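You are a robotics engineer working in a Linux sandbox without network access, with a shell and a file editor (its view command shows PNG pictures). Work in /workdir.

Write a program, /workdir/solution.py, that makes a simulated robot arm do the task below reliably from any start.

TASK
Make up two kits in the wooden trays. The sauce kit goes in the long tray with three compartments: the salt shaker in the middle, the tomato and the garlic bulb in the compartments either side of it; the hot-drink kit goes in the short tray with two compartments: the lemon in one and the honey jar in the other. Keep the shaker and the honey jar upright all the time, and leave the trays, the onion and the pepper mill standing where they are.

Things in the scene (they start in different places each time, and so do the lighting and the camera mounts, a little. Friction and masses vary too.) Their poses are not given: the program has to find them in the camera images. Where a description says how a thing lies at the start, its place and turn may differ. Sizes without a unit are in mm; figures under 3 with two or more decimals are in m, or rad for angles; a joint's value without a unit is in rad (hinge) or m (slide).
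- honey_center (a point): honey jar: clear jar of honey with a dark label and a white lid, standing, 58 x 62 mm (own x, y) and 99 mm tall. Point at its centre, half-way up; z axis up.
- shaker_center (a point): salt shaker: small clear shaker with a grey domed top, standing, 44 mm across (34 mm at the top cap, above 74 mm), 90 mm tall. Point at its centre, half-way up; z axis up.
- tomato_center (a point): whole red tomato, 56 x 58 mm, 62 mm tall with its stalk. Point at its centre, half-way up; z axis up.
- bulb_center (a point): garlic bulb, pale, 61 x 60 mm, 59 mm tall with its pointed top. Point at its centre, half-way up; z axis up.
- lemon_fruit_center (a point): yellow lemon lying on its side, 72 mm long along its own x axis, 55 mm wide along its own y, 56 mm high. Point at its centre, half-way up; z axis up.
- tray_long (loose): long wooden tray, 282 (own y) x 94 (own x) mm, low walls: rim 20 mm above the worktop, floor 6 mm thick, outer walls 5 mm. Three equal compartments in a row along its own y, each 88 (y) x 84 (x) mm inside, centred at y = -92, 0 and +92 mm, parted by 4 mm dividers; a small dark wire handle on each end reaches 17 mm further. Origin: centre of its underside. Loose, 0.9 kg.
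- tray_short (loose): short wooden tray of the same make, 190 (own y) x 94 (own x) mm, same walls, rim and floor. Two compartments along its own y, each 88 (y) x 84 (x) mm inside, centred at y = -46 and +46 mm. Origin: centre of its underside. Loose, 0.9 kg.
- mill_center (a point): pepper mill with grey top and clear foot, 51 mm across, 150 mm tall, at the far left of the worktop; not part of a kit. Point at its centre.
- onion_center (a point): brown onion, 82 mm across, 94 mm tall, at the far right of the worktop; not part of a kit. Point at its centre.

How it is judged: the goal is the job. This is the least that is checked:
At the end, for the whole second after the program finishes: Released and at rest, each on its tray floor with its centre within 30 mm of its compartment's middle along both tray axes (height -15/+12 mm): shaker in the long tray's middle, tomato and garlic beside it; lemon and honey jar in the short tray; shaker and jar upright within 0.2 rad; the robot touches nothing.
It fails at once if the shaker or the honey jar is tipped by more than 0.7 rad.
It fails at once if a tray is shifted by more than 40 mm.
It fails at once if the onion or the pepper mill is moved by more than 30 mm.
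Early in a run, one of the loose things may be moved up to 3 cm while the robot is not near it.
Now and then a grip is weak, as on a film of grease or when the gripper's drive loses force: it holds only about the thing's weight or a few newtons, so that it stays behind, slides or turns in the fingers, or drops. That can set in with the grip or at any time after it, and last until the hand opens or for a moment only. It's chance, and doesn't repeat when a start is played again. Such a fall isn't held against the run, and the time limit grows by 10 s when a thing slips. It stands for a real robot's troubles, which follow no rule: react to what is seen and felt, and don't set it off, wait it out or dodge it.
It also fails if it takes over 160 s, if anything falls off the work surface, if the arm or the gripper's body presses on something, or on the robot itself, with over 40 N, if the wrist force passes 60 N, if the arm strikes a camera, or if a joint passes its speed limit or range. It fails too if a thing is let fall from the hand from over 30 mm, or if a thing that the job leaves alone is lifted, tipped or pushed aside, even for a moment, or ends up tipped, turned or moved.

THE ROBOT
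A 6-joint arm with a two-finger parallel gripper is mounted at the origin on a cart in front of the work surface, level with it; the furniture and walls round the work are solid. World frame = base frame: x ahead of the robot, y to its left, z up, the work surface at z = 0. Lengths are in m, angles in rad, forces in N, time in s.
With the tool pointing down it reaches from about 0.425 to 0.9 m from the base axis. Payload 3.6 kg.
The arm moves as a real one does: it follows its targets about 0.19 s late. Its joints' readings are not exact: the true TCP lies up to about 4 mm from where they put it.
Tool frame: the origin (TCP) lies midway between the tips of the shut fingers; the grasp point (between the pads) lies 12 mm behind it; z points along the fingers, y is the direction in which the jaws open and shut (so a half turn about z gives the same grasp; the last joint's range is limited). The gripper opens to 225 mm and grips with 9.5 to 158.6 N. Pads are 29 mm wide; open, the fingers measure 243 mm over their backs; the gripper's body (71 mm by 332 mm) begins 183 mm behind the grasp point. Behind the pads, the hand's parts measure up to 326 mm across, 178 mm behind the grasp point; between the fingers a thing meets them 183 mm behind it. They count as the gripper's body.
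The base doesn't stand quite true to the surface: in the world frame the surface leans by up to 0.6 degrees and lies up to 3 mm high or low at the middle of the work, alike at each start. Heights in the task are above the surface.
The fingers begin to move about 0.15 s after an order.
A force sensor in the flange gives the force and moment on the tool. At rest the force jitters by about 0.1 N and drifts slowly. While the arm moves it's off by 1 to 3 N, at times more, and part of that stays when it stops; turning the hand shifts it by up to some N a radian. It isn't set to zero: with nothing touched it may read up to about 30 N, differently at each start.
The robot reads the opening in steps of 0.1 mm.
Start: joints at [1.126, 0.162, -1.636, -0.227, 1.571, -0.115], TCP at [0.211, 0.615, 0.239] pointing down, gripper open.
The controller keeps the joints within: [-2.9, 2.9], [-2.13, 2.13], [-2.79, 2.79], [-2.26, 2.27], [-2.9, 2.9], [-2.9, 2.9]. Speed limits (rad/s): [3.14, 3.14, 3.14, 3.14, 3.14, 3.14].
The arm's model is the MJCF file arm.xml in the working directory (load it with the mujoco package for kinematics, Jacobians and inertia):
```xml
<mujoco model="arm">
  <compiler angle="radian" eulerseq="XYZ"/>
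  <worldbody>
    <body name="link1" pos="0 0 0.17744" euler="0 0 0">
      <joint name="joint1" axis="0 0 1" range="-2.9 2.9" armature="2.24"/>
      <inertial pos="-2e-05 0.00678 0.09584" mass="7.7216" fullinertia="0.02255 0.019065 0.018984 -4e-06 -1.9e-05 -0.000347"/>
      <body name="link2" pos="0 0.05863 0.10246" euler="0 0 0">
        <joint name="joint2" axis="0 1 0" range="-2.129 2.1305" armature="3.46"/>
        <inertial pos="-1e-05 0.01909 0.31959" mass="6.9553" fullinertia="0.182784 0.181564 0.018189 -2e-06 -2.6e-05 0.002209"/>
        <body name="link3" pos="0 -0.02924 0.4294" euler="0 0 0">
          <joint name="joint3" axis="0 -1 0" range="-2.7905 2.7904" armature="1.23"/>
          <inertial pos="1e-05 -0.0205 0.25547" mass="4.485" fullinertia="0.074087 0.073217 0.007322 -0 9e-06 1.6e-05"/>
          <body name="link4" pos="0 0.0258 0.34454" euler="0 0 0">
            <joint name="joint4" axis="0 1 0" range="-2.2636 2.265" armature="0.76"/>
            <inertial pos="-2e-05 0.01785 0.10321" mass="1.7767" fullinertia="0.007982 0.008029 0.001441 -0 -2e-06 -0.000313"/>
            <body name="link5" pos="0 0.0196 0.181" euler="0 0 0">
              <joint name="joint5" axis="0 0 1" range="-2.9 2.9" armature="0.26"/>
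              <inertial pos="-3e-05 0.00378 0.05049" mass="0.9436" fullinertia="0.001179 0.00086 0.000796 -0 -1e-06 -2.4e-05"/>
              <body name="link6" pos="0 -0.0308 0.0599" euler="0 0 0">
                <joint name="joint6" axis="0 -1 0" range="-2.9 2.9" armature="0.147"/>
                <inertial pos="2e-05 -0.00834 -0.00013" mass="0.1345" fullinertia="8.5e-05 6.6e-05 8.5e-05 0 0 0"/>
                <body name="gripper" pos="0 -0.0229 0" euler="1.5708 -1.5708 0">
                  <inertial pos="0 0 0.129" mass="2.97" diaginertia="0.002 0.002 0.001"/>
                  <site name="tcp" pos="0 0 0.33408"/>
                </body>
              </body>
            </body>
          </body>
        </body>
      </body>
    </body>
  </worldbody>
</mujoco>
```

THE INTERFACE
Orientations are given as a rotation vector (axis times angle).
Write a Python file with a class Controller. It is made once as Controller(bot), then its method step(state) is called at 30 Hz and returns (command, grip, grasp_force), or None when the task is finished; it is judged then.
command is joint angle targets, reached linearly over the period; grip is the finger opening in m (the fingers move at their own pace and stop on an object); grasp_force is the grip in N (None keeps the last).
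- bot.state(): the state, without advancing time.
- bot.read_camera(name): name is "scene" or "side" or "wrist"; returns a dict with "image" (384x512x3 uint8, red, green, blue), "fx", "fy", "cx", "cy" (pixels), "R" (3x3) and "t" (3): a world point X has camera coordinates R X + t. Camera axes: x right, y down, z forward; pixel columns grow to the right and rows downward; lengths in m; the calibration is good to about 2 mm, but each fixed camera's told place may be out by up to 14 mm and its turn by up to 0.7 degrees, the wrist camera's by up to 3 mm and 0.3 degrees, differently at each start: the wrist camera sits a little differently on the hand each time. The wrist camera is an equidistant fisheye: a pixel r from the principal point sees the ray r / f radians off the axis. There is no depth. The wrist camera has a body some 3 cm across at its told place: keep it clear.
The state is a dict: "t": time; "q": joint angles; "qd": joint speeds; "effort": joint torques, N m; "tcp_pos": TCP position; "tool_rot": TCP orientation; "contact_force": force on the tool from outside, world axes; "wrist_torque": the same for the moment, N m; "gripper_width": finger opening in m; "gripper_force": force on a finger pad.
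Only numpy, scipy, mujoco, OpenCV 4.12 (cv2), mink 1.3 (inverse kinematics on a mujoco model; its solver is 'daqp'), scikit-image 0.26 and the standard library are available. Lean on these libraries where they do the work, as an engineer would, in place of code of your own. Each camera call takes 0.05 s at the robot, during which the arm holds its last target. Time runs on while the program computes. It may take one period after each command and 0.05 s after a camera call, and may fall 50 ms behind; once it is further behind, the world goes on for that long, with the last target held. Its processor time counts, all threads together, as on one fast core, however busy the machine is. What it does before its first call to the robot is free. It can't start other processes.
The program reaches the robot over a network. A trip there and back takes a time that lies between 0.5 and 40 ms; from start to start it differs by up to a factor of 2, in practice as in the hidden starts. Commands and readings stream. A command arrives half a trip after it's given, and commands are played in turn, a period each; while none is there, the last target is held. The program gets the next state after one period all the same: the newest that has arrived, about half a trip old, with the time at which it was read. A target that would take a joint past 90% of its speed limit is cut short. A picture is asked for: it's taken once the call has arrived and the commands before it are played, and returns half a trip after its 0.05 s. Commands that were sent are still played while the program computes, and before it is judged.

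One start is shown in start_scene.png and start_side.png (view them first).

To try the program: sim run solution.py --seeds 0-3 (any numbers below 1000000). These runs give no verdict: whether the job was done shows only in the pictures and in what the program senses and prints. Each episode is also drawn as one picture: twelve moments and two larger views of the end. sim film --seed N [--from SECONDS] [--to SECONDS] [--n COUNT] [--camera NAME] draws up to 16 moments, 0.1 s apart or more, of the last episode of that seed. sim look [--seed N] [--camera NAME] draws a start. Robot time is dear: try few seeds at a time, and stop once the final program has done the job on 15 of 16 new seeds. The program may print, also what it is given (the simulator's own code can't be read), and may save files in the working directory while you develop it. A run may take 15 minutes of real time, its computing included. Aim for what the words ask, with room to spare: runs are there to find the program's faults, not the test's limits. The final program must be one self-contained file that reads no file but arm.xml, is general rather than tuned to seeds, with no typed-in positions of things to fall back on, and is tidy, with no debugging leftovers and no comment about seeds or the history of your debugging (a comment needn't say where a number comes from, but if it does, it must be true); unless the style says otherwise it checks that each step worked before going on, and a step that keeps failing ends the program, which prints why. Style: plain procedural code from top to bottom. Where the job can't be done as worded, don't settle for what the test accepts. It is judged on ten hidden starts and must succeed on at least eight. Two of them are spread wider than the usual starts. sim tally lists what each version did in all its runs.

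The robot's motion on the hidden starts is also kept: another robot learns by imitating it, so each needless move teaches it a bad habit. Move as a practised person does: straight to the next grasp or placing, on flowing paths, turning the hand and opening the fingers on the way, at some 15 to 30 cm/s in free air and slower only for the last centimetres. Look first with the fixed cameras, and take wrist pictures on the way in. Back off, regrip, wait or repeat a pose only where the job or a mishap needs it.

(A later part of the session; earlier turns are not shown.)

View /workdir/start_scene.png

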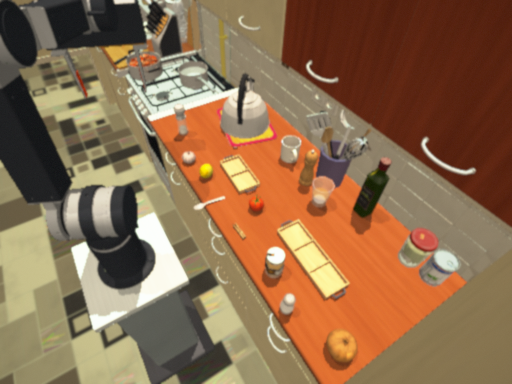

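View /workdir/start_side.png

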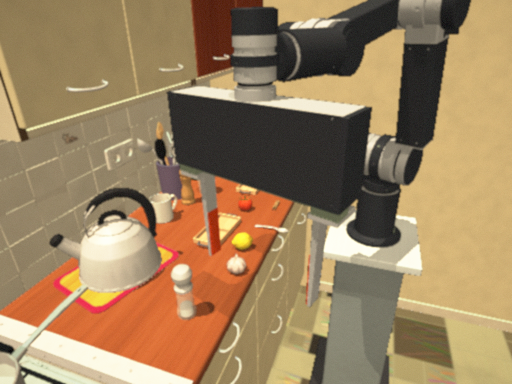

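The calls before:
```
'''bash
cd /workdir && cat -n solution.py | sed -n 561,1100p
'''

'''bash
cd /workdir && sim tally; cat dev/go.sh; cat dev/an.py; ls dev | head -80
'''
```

```text
   561	    if name not in UPRIGHT:
   562	        awkward += np.minimum(cramp_cost(rim_room), 2.5)
   563	    skew = np.abs(np.sin(yaws - thing[3])) * (name == "lemon")
   564	    awkward += (skew / 0.25) ** 2
   565	    for blocked in arm.blocked_yaws[name]:
   566	        awkward += 10 * (np.abs(np.sin(yaws - blocked)) < 0.5)
   567	    onward = (turn_cost(thing, yaws[:, None], target, yaws[None, :])
   568	              + cramp_cost(finger_room(arm, name, target, yaws, WIDTH)))
   569	    cost = turn_cost(arm.lead, arm.lead[3], thing, yaws) + awkward + 0.8 * onward.min(1) + 0.15 * np.abs(yaws)
   570	    if apart(arm.lead, thing) < 0.01:       # turn at the last moment only for a good reason
   571	        cost += 3 * np.abs(yaws - arm.lead[3])
   572	    best = cost.argmin()
   573	
   574	    spare = np.clip(room[best] / 2, 0.005, 0.012)
   575	    opening = WIDTH[name] + (LEMON_LENGTH - WIDTH["lemon"]) * skew[best] ** 2 + 2 * spare
   576	    z = thing[2] + GRASP_HEIGHT[name]
   577	    if rim_room[best] < spare + 0.005:
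   578	        z = max(z, above_rim(*thing[:2]))
   579	    return np.array([thing[0], thing[1], z, yaws[best]]), opening, awkward[best]
   580	
   581	
   582	def release_height(arm, x, y):
   583	    """The TCP's height with the held thing just off a tray's floor and the fingertips above the rim."""
   584	    tilt = abs(lean(x) - arm.grasp_lean)
   585	    return max(surface(y) + TRAY_FLOOR + arm.hang + RELEASE_GAP + 0.03 * tilt, above_rim(x, y))
   586	
   587	
   588	def plan_release(arm, slot):
   589	    """The hand's pose for letting go of the held thing in a compartment."""
   590	    target, yaws = slot_pose(arm, slot), yaw_choices(arm)
   591	    cost = (turn_cost(arm.lead, arm.lead[3], target, yaws)
   592	            + cramp_cost(finger_room(arm, arm.held, target, yaws, WIDTH)))
   593	    return np.array([*target[:2], release_height(arm, *target[:2]), yaws[cost.argmin()]])
   594	
   595	
   596	def choose_next(arm):
   597	    """The next (item, slot) of the shortest round that finishes both kits; None if none is left."""
   598	    rounds = []
   599	    for sauce, drink in itertools.product((1, -1), repeat=2):
   600	        slots = {"shaker": ("long tray", 0.0),
   601	                 "tomato": ("long tray", 0.092 * sauce), "garlic": ("long tray", -0.092 * sauce),
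   602	                 "lemon": ("short tray", 0.046 * drink), "honey jar": ("short tray", -0.046 * drink)}
   603	        ends = {name: slot_pose(arm, slots[name]) for name in KIT
   604	                if name in arm.things and not in_slot(arm, name, slots[name])}
   605	        if not ends:
   606	            return None
   607	        # The charge per item keeps those already placed where they are.
   608	        carrying = sum(apart(arm.things[name], ends[name]) + 5 for name in ends)
   609	        between = {(a, b): apart(ends[a], arm.things[b]) for a in ends for b in ends}
   610	        for first in ends:
   611	            rest = min(sum(between[pair] for pair in itertools.pairwise((first, *order)))
   612	                       for order in itertools.permutations(set(ends) - {first}))
   613	            occupied = any(gap_to(other, arm.things[other], ends[first][:2]) < 0.032
   614	                           for other in ends if other != first)
   615	            cost = carrying + apart(arm.lead, arm.things[first]) + rest + 3 * occupied
   616	            rounds.append((cost, first, slots[first]))
   617	    # A cramped item waits, as its neighbours may be cleared away first.
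   618	    shortest = {name: (cost, slot) for cost, name, slot in sorted(rounds, reverse=True)}
   619	    name = min(shortest, key=lambda item: shortest[item][0] + 0.1 * plan_grasp(arm, item, shortest[item][1])[2])
   620	    return name, shortest[name][1]
   621	
   622	
   623	# ---------------------------------------------------------------- moving
   624	
   625	def lean(x):
   626	    """How far the hand leans back from upright, to keep the wrist in front of the wall cabinets."""
   627	    return np.arcsin(0.005 * np.logaddexp(0, (x - WRIST_MAX_X) / 0.005) / WRIST_HEIGHT)
   628	
   629	
   630	def tick(arm):
   631	    """Send one command along the smoothed trail of the lead point."""
   632	    arm.trail.append(arm.lead.copy())
   633	    pose = SMOOTHING @ np.array(arm.trail)
   634	    rotation = Rotation.from_euler("xzy", [np.pi, pose[3], -lean(pose[0])]).as_matrix()
   635	    arm.task.set_target(mink.SE3.from_rotation_and_translation(mink.SO3.from_matrix(rotation), pose[:3]))
   636	    for _ in range(2):
   637	        arm.joints.integrate_inplace(mink.solve_ik(arm.joints, [arm.task], 1.0, "daqp", damping=1e-6), 1.0)
   638	    arm.state = yield arm.joints.q.copy(), arm.grip, arm.grip_force
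   639	    arm.forces.append(arm.state["contact_force"][2])
   640	    if arm.state["t"] > arm.deadline:
   641	        raise GiveUp("the arm does not get where it is sent")
   642	
   643	
   644	def wait(arm, seconds, until=lambda: False):
   645	    """Let the hand finish its move until the condition holds. Returns whether it did in time."""
   646	    for _ in range(round(seconds / PERIOD)):
   647	        if until():
   648	            return True
   649	        yield from tick(arm)
   650	    return until()
   651	
   652	
   653	def level_off(arm, z):
   654	    for pose in (arm.lead, *arm.trail):
   655	        pose[2] = min(z, ceiling(pose))
   656	
   657	
   658	def call_off(arm):
   659	    """End a descent where the commands have got to."""
   660	    level_off(arm, (SMOOTHING @ np.array(arm.trail))[2])
   661	
   662	
   663	def pull_up(arm):
   664	    """End a descent where the hand is now."""
   665	    level_off(arm, arm.state["tcp_pos"][2] + 0.001)
   666	
   667	
   668	def bumped(arm):
   669	    return arm.forces[-1] - np.median(arm.forces) > BUMP_FORCE
   670	
   671	
   672	def lowest_safe(arm, poses, margin=0.015):
   673	    """Height of the TCP at which the fingers and their load just clear everything, for each pose."""
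   674	    opening = max(arm.state["gripper_width"], arm.grip)
   675	    spots = finger_spots(poses, poses[:, 3], opening)
   676	    top = np.full(len(poses), 0.012)        # small things lying flat
   677	    for name, pose in arm.things.items():
   678	        gap = np.minimum(gap_to(name, pose, spots).min(-1), gap_to(name, pose, poses[:, :2]) - opening / 2 - 0.005)
   679	        near = gap < margin + 0.025 * (name not in arm.confirmed)
   680	        top[near] = np.maximum(top[near], pose[2] + HEIGHT[name])
   681	    return top + arm.hang
   682	
   683	
   684	def hand_is_clear(arm):
   685	    """Whether the fingertips are above the things around them."""
   686	    here = np.append(arm.state["tcp_pos"], arm.trail[0][3])
   687	    return here[2] > lowest_safe(arm, here[None], 0.005)[0] + 0.004
   688	
   689	
   690	def ceiling(poses):
   691	    """Greatest height of the TCP for each pose. It slopes down to where the hand is under the cabinets."""
   692	    x, y, _, yaws = poses.T
   693	    camera = CAMERA_OFFSET[0] * np.cos(yaws) + CAMERA_OFFSET[1] * np.sin(yaws) + CAMERA_RADIUS
   694	    reach = np.maximum(body_reach(yaws)[0], camera)
   695	    return surface(y) + UNDER_CABINET - reach * lean(x) + np.maximum(CABINET_X - x - reach, 0)
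   696	
   697	
   698	def leg_length(start, end):
   699	    """Length of a horizontal move, stretched if its turn takes longer than its travel."""
   700	    return max(apart(start, end), abs(end[3] - start[3]) * TRAVEL_SPEED / TURN_SPEED, 1e-6)
   701	
   702	
   703	def poses_along(corners, distances=None):
   704	    """Distances along a route and the poses there; without distances, closely spaced ones."""
   705	    marks = np.cumsum([0] + [leg_length(*leg) for leg in itertools.pairwise(corners)])
   706	    if distances is None:
   707	        distances = np.linspace(0, marks[-1], int(marks[-1] / 0.008) + 2)
   708	    return distances, np.stack([np.interp(distances, marks, axis) for axis in np.transpose(corners)], -1)
   709	
   710	
   711	def squeeze(arm, poses, margin):
   712	    """How much too low the cabinets are for passing over the things, for each pose."""
   713	    return np.maximum(lowest_safe(arm, poses, margin) + LEAST_HEADROOM - ceiling(poses), 0)
   714	
   715	
   716	def plan_detour(arm, goal):
   717	    """No waypoint if the straight way fits under the cabinets; else the best one round the obstacle."""
   718	    if apart(arm.lead, goal) < 0.03 or not squeeze(arm, poses_along([arm.lead, goal])[1], 0.015).any():
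   719	        return []
   720	    choices = [[]]
   721	    for share, inward in ((0.05, 0), (0.05, 0.05), (0.3, 0), (0.5, 0), (0.7, 0), (0.95, 0), (0.95, 0.05)):
   722	        _, y, z, yaw = arm.lead + share * (goal - arm.lead)
   723	        choices += [[np.array([x, y - inward * np.sign(y), z, yaw])] for x in (0.385, 0.43, 0.475, 0.52)]
   724	    costs = []
   725	    for waypoints in choices:
   726	        distances, poses = poses_along([arm.lead, *waypoints, goal])
   727	        tight = 4 * squeeze(arm, poses, 0.012) + squeeze(arm, poses, 0.028)
   728	        costs.append(distances[-1] + 500 * tight.sum() * distances[1])
   729	    return choices[np.argmin(costs)]
   730	
   731	
   732	def step_across(arm, goal):
   733	    """Advance the lead point on the taut path to just above the goal. Returns whether it is there."""
   734	    if goal is not arm.goal:
   735	        arm.goal, arm.waypoints = goal, plan_detour(arm, goal)
   736	    corners = [arm.lead.copy(), *arm.waypoints, goal]
   737	    distances, poses = poses_along(corners)
   738	    wanted = np.maximum(lowest_safe(arm, poses) + HEADROOM, goal[2])
   739	    rise = np.minimum(wanted, ceiling(poses)) - arm.lead[2]
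   740	    if rise[0] > 0.004:
   741	        step, climb = 0.0, min(rise.max(), VERTICAL_SPEED * PERIOD)
   742	    else:
   743	        slope = np.max(rise[1:] / distances[1:])
   744	        speed = VERTICAL_SPEED + (TRAVEL_SPEED - VERTICAL_SPEED) / np.hypot(1, slope)
   745	        step = distances[-1] if distances[-1] < 1e-4 else min(distances[-1], speed * PERIOD / np.hypot(1, slope))
   746	        climb = max(slope * step, rise[0], -VERTICAL_SPEED * PERIOD)
   747	    arm.lead[:] = poses_along(corners, step)[1]
   748	    arm.lead[2] = min(corners[0][2] + climb, ceiling(arm.lead))
   749	    if step >= leg_length(*corners[:2]):
   750	        arm.waypoints = []
   751	    return step == distances[-1]
   752	
   753	
   754	def step_down(arm, goal, slowest, fastest=VERTICAL_SPEED):
   755	    """Lower the lead point towards the goal, easing off near it. Returns whether it is there."""
   756	    span = goal - arm.lead
   757	    speed = np.clip(slowest + 7 * (-span[2] - 0.005), slowest, fastest)
   758	    limit = np.array([0.08, 0.08, speed, 0.8]) * PERIOD
   759	    arm.lead += np.clip(span, -limit, limit)
   760	    return bool(np.all(np.abs(span) <= limit))
   761	
   762	
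   763	def slipping(arm):
   764	    return arm.held is not None and arm.state["gripper_width"] < arm.held_width - 0.005
   765	
   766	
   767	def start_down(arm, goal):
   768	    """Begin the descent. The hand trails the lead point, so it is still high enough to call it off."""
   769	    for _ in range(8):
   770	        if slipping(arm):
   771	            return
   772	        step_down(arm, goal, 0.05)
   773	        yield from tick(arm)
   774	
   775	
   776	def move_to(arm, goal):
   777	    """Go to a pose above the things and come to rest there."""
   778	    while not step_across(arm, goal):
   779	        yield from tick(arm)
   780	    yield from wait(arm, 1.0, lambda: np.linalg.norm(arm.state["tcp_pos"] - arm.lead[:3]) < 0.005)
   781	
   782	
   783	# ---------------------------------------------------------------- picking and placing
   784	
   785	def is_tight(name, opening):
   786	    return opening < WIDTH[name] + 0.018
   787	
   788	
   789	def is_steady(before, after):
   790	    """Whether a change of plan is small enough to be absorbed on the way down."""
   791	    return np.linalg.norm(after[:3] - before[:3]) < 0.008 and abs(after[3] - before[3]) < 0.2
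   792	
   793	
   794	def approach(arm, name, slot):
   795	    """Fly in over a thing, looking on the way. Returns the grasp, or None if there is none to make."""
   796	    grasp, opening, _ = plan_grasp(arm, name, slot)
   797	    just_looked = arm.state["t"] - arm.looked_at < 0.1
   798	    left, looked_ahead, misses = False, False, 0
   799	    while misses < 3:
   800	        there = step_across(arm, grasp)
   801	        yield from tick(arm)
   802	        tcp = arm.state["tcp_pos"]
   803	        leaving = not left and (hand_is_clear(arm) or there and tcp[2] > arm.lead[2] - 0.01)
   804	        left = left or leaving
   805	        if not left:
   806	            continue
   807	        arm.grip = opening
   808	        careful = misses > 0 or is_tight(name, opening)
   809	        final = (there and abs(arm.state["gripper_width"] - opening) < 0.04
   810	                 and apart(tcp, grasp) < (0.025 if careful else 0.15))
   811	        if final and not careful:
   812	            yield from start_down(arm, grasp)
   813	        elif not looked_ahead and name not in arm.confirmed and apart(tcp, grasp) < 0.19:
   814	            looked_ahead = True
   815	        elif not final and not (leaving and not just_looked):
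   816	            continue
   817	
   818	        seen, before = look(arm), grasp
   819	        grasp, opening, _ = plan_grasp(arm, name, slot)
   820	        done = in_slot(arm, name, slot)
   821	        if final:
   822	            if is_steady(before, grasp) and not done and seen.get(name, 0) > (FOUND if careful else 0.6):
   823	                arm.grip = opening
   824	                return grasp
   825	            call_off(arm)
   826	            misses += 1
   827	        if done:
   828	            return None
   829	    print(f"The {name} is not where it was expected.")
   830	    del arm.things[name]
   831	    return None
   832	
   833	
   834	def open_fingers(arm, name, opening):
   835	    """Open the fingers, and wait only until they have let go."""
   836	    width, arm.grip = arm.state["gripper_width"], opening
   837	    if not (yield from wait(arm, 1.5, lambda: arm.state["gripper_width"] > width + 0.002)):
   838	        raise GiveUp(f"the fingers do not let go of the {name}")
   839	
   840	
   841	def close_fingers(arm, name):
   842	    """Close the fingers. Returns whether they stopped on something of the right width."""
   843	    opening, arm.grip, arm.grip_force = arm.state["gripper_width"], 0.0, GRIP_FORCE[name]
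   844	    widths = deque([0.0, 1.0], maxlen=3)
   845	    for _ in range(45):
   846	        yield from tick(arm)
   847	        widths.append(arm.state["gripper_width"])
   848	        if np.ptp(widths) < 0.0005 and (widths[-1] < opening - 0.003 or arm.state["gripper_force"] > 3):
   849	            break
   850	    return abs(widths[-1] - WIDTH[name]) < 0.018
   851	
   852	
   853	def lift_off(arm, slot):
   854	    """Start the carry. If the grip is felt to give way before the thing has risen, stay down."""
   855	    start, goal = arm.lead.copy(), plan_release(arm, slot)
   856	    # Tall things go straight up by their height, so that one that stays behind isn't dragged over.
   857	    straight_up = HEIGHT[arm.held] - arm.hang + 0.025 if arm.held in UPRIGHT else 0.0
   858	    while straight_up > 0 or arm.state["tcp_pos"][2] < start[2] + 0.003:
   859	        if straight_up > 0:
   860	            straight_up -= VERTICAL_SPEED * PERIOD
   861	            arm.lead[2] += VERTICAL_SPEED * PERIOD
   862	        else:
   863	            step_across(arm, goal)
   864	        yield from tick(arm)
   865	        if arm.state["gripper_force"] < 0.7 * arm.grip_force and arm.state["tcp_pos"][2] < start[2] + 0.001:
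   866	            for pose in (arm.lead, *arm.trail):
   867	                pose[:] = start
   868	            return False
   869	    return True
   870	
   871	
   872	def pick(arm, name, grasp, slot):
   873	    """Come down on a thing, grip it and lift it. Returns whether it is in the fingers."""
   874	    opening = arm.grip
   875	    fastest = 0.1 if is_tight(name, opening) else VERTICAL_SPEED
   876	    while not step_down(arm, grasp, 0.1, fastest) or arm.state["tcp_pos"][2] > grasp[2] + 0.006:
   877	        yield from tick(arm)
   878	        if bumped(arm):
   879	            pull_up(arm)
   880	            arm.blocked_yaws[name].append(grasp[3])
   881	            print(f"The fingers touched something on the way down to the {name}.")
   882	            return False
   883	
   884	    pose = arm.things.pop(name)
   885	    arm.confirmed.discard(name)
   886	    arm.held, arm.hang, arm.grasp_lean = name, grasp[2] - pose[2], lean(grasp[0])
   887	    for _ in range(3):
   888	        if not (yield from close_fingers(arm, name)):
   889	            print(f"The fingers did not close properly on the {name}.")
   890	            break
   891	        if (yield from lift_off(arm, slot)):
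   892	            return True
   893	        print(f"The grip on the {name} is weak.")
   894	        yield from open_fingers(arm, name, opening)
   895	    arm.held, arm.hang, arm.grip = None, 0.0, opening
   896	    yield from wait(arm, 1.0, lambda: arm.state["gripper_width"] > opening - 0.005)
   897	    arm.things[name] = pose
   898	    return False
   899	
   900	
   901	def still_held(arm):
   902	    """If the fingers are closing further, stop and see whether they come to rest on the thing."""
   903	    if not slipping(arm):
   904	        return True
   905	    if arm.lead[2] < arm.state["tcp_pos"][2]:
   906	        pull_up(arm)
   907	    while abs(arm.state["gripper_width"] - arm.held_width) > 0.0005:
   908	        arm.held_width = arm.state["gripper_width"]
   909	        yield from wait(arm, 2 * PERIOD)
   910	        if arm.state["gripper_width"] < SHUT:
   911	            return False
   912	    look(arm)
   913	    return True
   914	
   915	
   916	def carry(arm, slot):
   917	    """Take the held thing to its compartment. Returns the release pose, or None if it was lost."""
   918	    goal, check_height = plan_release(arm, slot), arm.state["tcp_pos"][2] + 0.025
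   919	    looked_ahead, misses = False, 0
   920	    while True:
   921	        there = step_across(arm, goal)
   922	        yield from tick(arm)
   923	        final = there and apart(arm.state["tcp_pos"], goal) < (0.025 if misses else 0.15)
   924	        if final and not misses:
   925	            yield from start_down(arm, goal)
   926	        if not (yield from still_held(arm)):
   927	            return None
   928	        if not looked_ahead and slot[0] not in arm.confirmed and apart(arm.state["tcp_pos"], goal) < 0.19:
   929	            looked_ahead = True
   930	        elif not final and arm.state["tcp_pos"][2] < check_height:
   931	            continue
   932	
   933	        seen, before, check_height = look(arm), goal, np.inf
   934	        goal = plan_release(arm, slot)
   935	        if final:
   936	            if slot[0] in seen and is_steady(before, goal):
   937	                return goal
   938	            call_off(arm)
   939	            misses += 1
   940	            if misses == 4:
   941	                print(f"The {slot[0]} is hard to make out; going by where it was last seen.")
   942	                return goal
   943	
   944	
   945	def place(arm, slot):
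   946	    """Carry the held thing over, lower it and let go. Returns whether it stayed in the hand."""
   947	    name, hang, width = arm.held, arm.hang, arm.state["gripper_width"]
   948	    arm.held_width = width
   949	    goal = yield from carry(arm, slot)
   950	    if goal is None:
   951	        return False
   952	
   953	    while True:
   954	        # A thing that has slid in the fingers is lowered by feel.
   955	        slid = arm.hang > hang or arm.state["gripper_width"] < width - 0.0015
   956	        goal[2] = max(release_height(arm, *goal[:2]) - min(arm.hang - hang, 0.008), above_rim(*goal[:2]))
   957	        if step_down(arm, goal, 0.02 if slid else 0.05) and arm.state["tcp_pos"][2] < goal[2] + 0.002:
   958	            break
   959	        yield from tick(arm)
   960	        if not (yield from still_held(arm)):
   961	            return False
   962	        if bumped(arm):
   963	            pull_up(arm)
   964	            break
   965	
   966	    spare = np.clip(finger_room(arm, name, goal, goal[3], WIDTH) / 2, 0.004, 0.008)
   967	    yield from open_fingers(arm, name, max(arm.state["gripper_width"], WIDTH[name]) + 2 * spare)
   968	    arm.held, arm.hang = None, 0.0
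   969	    note(arm, name, goal)
   970	    return True
   971	
   972	
   973	def look_from(arm, x, y, yaw):
   974	    yield from move_to(arm, np.array([min(x, 0.5), y, 0.14, yaw]))
   975	    return look(arm)
   976	
   977	
   978	def recover(arm, name):
   979	    """Find a thing that is missing: from where the hand is, then along the worktop."""
   980	    x, y, _ = arm.state["tcp_pos"]
   981	    for spot in ((x, y, arm.lead[3]), (0.44, 0.3, 0.0), (0.44, -0.3, 0.0)):
   982	        if name not in (yield from look_from(arm, *spot)):
   983	            survey(arm)
   984	        if name in arm.things:
   985	            return
   986	    raise GiveUp(f"the {name} cannot be found")
   987	
   988	
   989	def inspect(arm, name):
   990	    """Go and see a thing that should be in its compartment but has not been seen there."""
   991	    x, y, _, _ = arm.things[name]
   992	    if name not in (yield from look_from(arm, x, np.clip(y, -0.42, 0.42), 0.0)):
   993	        del arm.things[name]
   994	
   995	
   996	def transfer(arm, name, slot):
   997	    """One try at moving a thing to its compartment."""
   998	    grasp = yield from approach(arm, name, slot)
   999	    if grasp is None or not (yield from pick(arm, name, grasp, slot)):
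  1000	        return
  1001	    if not (yield from place(arm, slot)):
  1002	        print(f"The {name} slipped out of the fingers.")
  1003	        arm.held, arm.hang, arm.grip = None, 0.0, WIDTH[name] + 0.01
  1004	
  1005	
  1006	def make_kits(arm):
  1007	    """The whole job: move items until each has been seen in its compartment."""
  1008	    survey(arm)
  1009	    for tray in TRAY_HALF:
  1010	        if tray not in arm.things:
  1011	            raise GiveUp(f"the {tray} cannot be found")
  1012	    look(arm)
  1013	
  1014	    tries = dict.fromkeys(KIT, 0)
  1015	    while True:
  1016	        arm.deadline = arm.state["t"] + TRY_SECONDS
  1017	        choice = choose_next(arm)
  1018	        if choice is None:
  1019	            yield from move_to(arm, arm.lead.copy())
  1020	            look(arm)
  1021	            choice = choose_next(arm)
  1022	        unseen = [name for name in KIT if name not in arm.confirmed]
  1023	        if choice is None and not unseen:
  1024	            print("Both kits are made up.")
  1025	            return
  1026	
  1027	        name, slot = choice or (unseen[0], None)
  1028	        tries[name] += 1
  1029	        if tries[name] > MAX_TRIES:
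  1030	            raise GiveUp(f"the {name} is not in its compartment after {MAX_TRIES} tries")
  1031	        if slot:
  1032	            yield from transfer(arm, name, slot)
  1033	        elif name in arm.things:
  1034	            yield from inspect(arm, name)
  1035	        if name not in arm.things:
  1036	            arm.confirmed.discard(name)
  1037	            yield from recover(arm, name)
  1038	
  1039	
  1040	def run(bot, state):
  1041	    tool = Rotation.from_rotvec(state["tool_rot"]).as_matrix()
  1042	    start = np.append(state["tcp_pos"], np.arctan2(tool[1, 0], tool[0, 0]))
  1043	    arm = SimpleNamespace(
  1044	        bot=bot, state=state, deadline=np.inf,
  1045	        forces=deque([state["contact_force"][2]], maxlen=15),
  1046	        # Motion: the lead point, its recent trail, and the route it is on.
  1047	        joints=mink.Configuration(MODEL, state["q"]), task=mink.FrameTask("tcp", "site", 1.0, 1.0),
  1048	        lead=start, trail=deque([start.copy() for _ in SMOOTHING], maxlen=len(SMOOTHING)),
  1049	        goal=None, waypoints=[],
  1050	        # The gripper and its load; hang is how far the load's underside is below the TCP.
  1051	        grip=state["gripper_width"], grip_force=max(GRIP_FORCE.values()),
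  1052	        held=None, held_width=0.0, hang=0.0, grasp_lean=0.0,
  1053	        # Poses of the things; confirmed by the wrist camera, or doubtful from a weak first sighting.
  1054	        things={}, confirmed=set(), doubtful=set(), blocked_yaws={name: [] for name in KIT},
  1055	        mount=None, looked_at=None)
  1056	    try:
  1057	        yield from make_kits(arm)
  1058	    except GiveUp as reason:
  1059	        print(f"Stopped: {reason}.")
  1060	
  1061	
  1062	class Controller:
  1063	    def __init__(self, bot):
  1064	        self.bot = bot
  1065	        self.job = None
  1066	
  1067	    def step(self, state):
  1068	        try:
  1069	            if self.job is None:
  1070	                self.job = run(self.bot, state)
  1071	                return next(self.job)
  1072	            return self.job.send(state)
  1073	        except StopIteration:
  1074	            return None
```

```text
version 1, dev/dump.py: 26 runs, on seeds 0-25; peak wrist force 0 N, highest fall 0 mm, largest shift of a thing to be left alone 0 mm
version 2, dev/survey.py: 2 runs, on seeds 0-1; peak wrist force 4 N, highest fall 0 mm, largest shift of a thing to be left alone 0 mm
version 3, dev/touch.py: 2 runs, on seeds 0-1; peak wrist force 62 N, highest fall 0 mm, largest shift of a thing to be left alone 0 mm
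version 4, dev/touch.py: 1 runs, on seeds 0; peak wrist force 33 N, highest fall 0 mm, largest shift of a thing to be left alone 0 mm
version 5, dev/logged.py: 2 runs, on seeds 0-1; peak wrist force 14 N, highest fall 0 mm, largest shift of a thing to be left alone 1 mm
version 6, dev/logged.py: 6 runs, on seeds 2-7; peak wrist force 13 N, highest fall 1 mm, largest shift of a thing to be left alone 0 mm
version 7, dev/logged.py: 8 runs, on seeds 8-15; peak wrist force 49 N, highest fall 1 mm, largest shift of a thing to be left alone 0 mm
version 8, dev/probe.py: 1 runs, on seeds 1; peak wrist force 14 N, highest fall 0 mm, largest shift of a thing to be left alone 0 mm
version 9, dev/logged.py: 8 runs, on seeds 11,16-22; peak wrist force 11 N, highest fall 1 mm, largest shift of a thing to be left alone 1 mm
version 10, dev/faulty.py: 2 runs, on seeds 23-24; peak wrist force 66 N, highest fall 12 mm, largest shift of a thing to be left alone 0 mm
version 11, dev/logged.py: 4 runs, on seeds 30-33; peak wrist force 9 N, highest fall 2 mm, largest shift of a thing to be left alone 0 mm
The program as it stands hasn't run.
#!/bin/bash
cd /workdir; cat solution.py dev/shim.py > dev/logged.py; sim run dev/logged.py --seeds $1
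import pickle,glob,sys,time
exec(open('solution.py').read())
np.set_printoptions(precision=1,suppress=True,linewidth=200)
def load(f):
    L=dict(log=[],pics=[],ev=[]);h=open(f,'rb')
    while True:
        try:d=pickle.load(h)
        except Exception:break
        for k in('log','pics','ev'):L[k]+=[x for x in d[k] if x is not None]
        L['things']=d['things']
    return L
def mkview(L,p):
    a=SimpleNamespace(bot=SimpleNamespace(read_camera=lambda n:p['cam']),state=p['state'],mount=L.get('mount'))
    v=take_picture(a,p['name']);L['mount']=a.mount;return v
def sheet(L,sel,fn,k=1):
    out=[]
    for i,p in enumerate(L['pics']):
        v=mkview(L,p)
        if i not in sel:continue
        im=cv2.resize(p['cam']['image'][:300,:,::-1],None,fx=k,fy=k)
        for n,(s,q) in p['fits'].items():
            if q is None:continue
            for pts,c,_ in PARTS[n]:
                u,w=project(v,outline(v,placed(pts,q),30)[0])
                for a,b in zip(u,w):cv2.circle(im,(int((a+.5)*k),int((b+.5)*k)),1,(255,0,0),-1)
            cv2.putText(im,'%s %.2f'%(n[:3],s),(int(u.max()*k),int(w.mean()*k)),0,.4,(0,255,0) if s>FOUND else (255,0,255),1,cv2.LINE_AA)
        cv2.putText(im,'%d t=%.1f %s'%(i,p['state']['t'],p['held'] or ''),(5,15),0,.5,(255,255,255),1,cv2.LINE_AA);out.append(im)
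    c=4 if k==1 else 2
    out+=[0*out[0]]*(-len(out)%c);cv2.imwrite(fn,np.vstack([np.hstack(out[i:i+c]) for i in range(0,len(out),c)]))
def summary(L):
    T=np.array([l[0]['t'] for l in L['log']]);F=np.array([l[0]['contact_force'] for l in L['log']]);cpu=np.array([l[3] for l in L['log']])
    for n,t0,t1,a,r,w,h in L['ev']:
        m=(T>=t0)&(T<=t1+.2);f=F[m]-np.median(F[m],0)
        if n!='approach' or r is None or t1-t0>3:print('  %-8s %5.1f-%5.1f'%(n,t0,t1),a[0],r if n!='approach' else '','w %.1f hang %.0f'%(w*1e3,h*1e3),'F',abs(f).max(0))
    th=L['things'];s=''
    for n in KIT:
        if n not in th:continue
        tr=th['long tray' if n in('shaker','tomato','garlic') else 'short tray'];o=(th[n][:3]-tr[:3])@spin(tr[3])*1e3
        s+=' %s(%.0f,%.0f)'%(n[:3],o[0],abs(o[1])-{'shaker':0,'tomato':92,'garlic':92}.get(n,46))
    print('  final',s,'pics',len(L['pics']),'cpu ms',np.sort(cpu*1e3)[-6:],'maxdt %.2f'%np.diff(T)[1:].max())
if __name__=='__main__':
    for f in sorted(glob.glob('dev/r_*.pkl'))[-int(sys.argv[1]):]:
        print(f);L=load(f);summary(L)
    sheet(L,range(28),'dev/m.png')
a_vision.py
an.py
b.png
c.png
clear.py
d_15212583.pkl
d_15212652.pkl
d_15421975.pkl
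d_15422285.pkl
d_15422677.pkl
d_15424483.pkl
d_15431715.pkl
d_15432507.pkl
d_15437247.pkl
d_15438947.pkl
d_15441219.pkl
d_15444079.pkl
d_15446544.pkl
d_15448464.pkl
d_15449731.pkl
d_15456815.pkl
d_15457125.pkl
d_15458126.pkl
d_15461729.pkl
d_15466363.pkl
d_15466844.pkl
d_15468755.pkl
d_15473159.pkl
d_15475942.pkl
d_15476558.pkl
d_15478729.pkl
dbg.py
dump.py
fake.py
faults.py
faulty.py
go.sh
logged.py
m.png
m0.png
m1.png
paths.py
plot.py
probe.py
r_217740854.pkl
r_217741007.pkl
r_217741684.pkl
r_217741807.pkl
r_217856666.pkl
r_217880251.pkl
r_217910515.pkl
r_217917012.pkl
r_218754817.pkl
r_218879667.pkl
r_218879939.pkl
r_219023853.pkl
r_219057756.pkl
r_219058976.pkl
r_219338033_60db.pkl
r_219338200_666d.pkl
r_220625683_50df.pkl
r_220625737_9d07.pkl
r_220625868_c259.pkl
r_220625873_1d34.pkl
s_15405750.pkl
s_15406339.pkl
shim.py
stress.py
survey.py
t1.py
t2.py
t3.py
touch.py
v1.py
v2.py
v3.py
v4.py
v5.py
v6.py
v7.py
```

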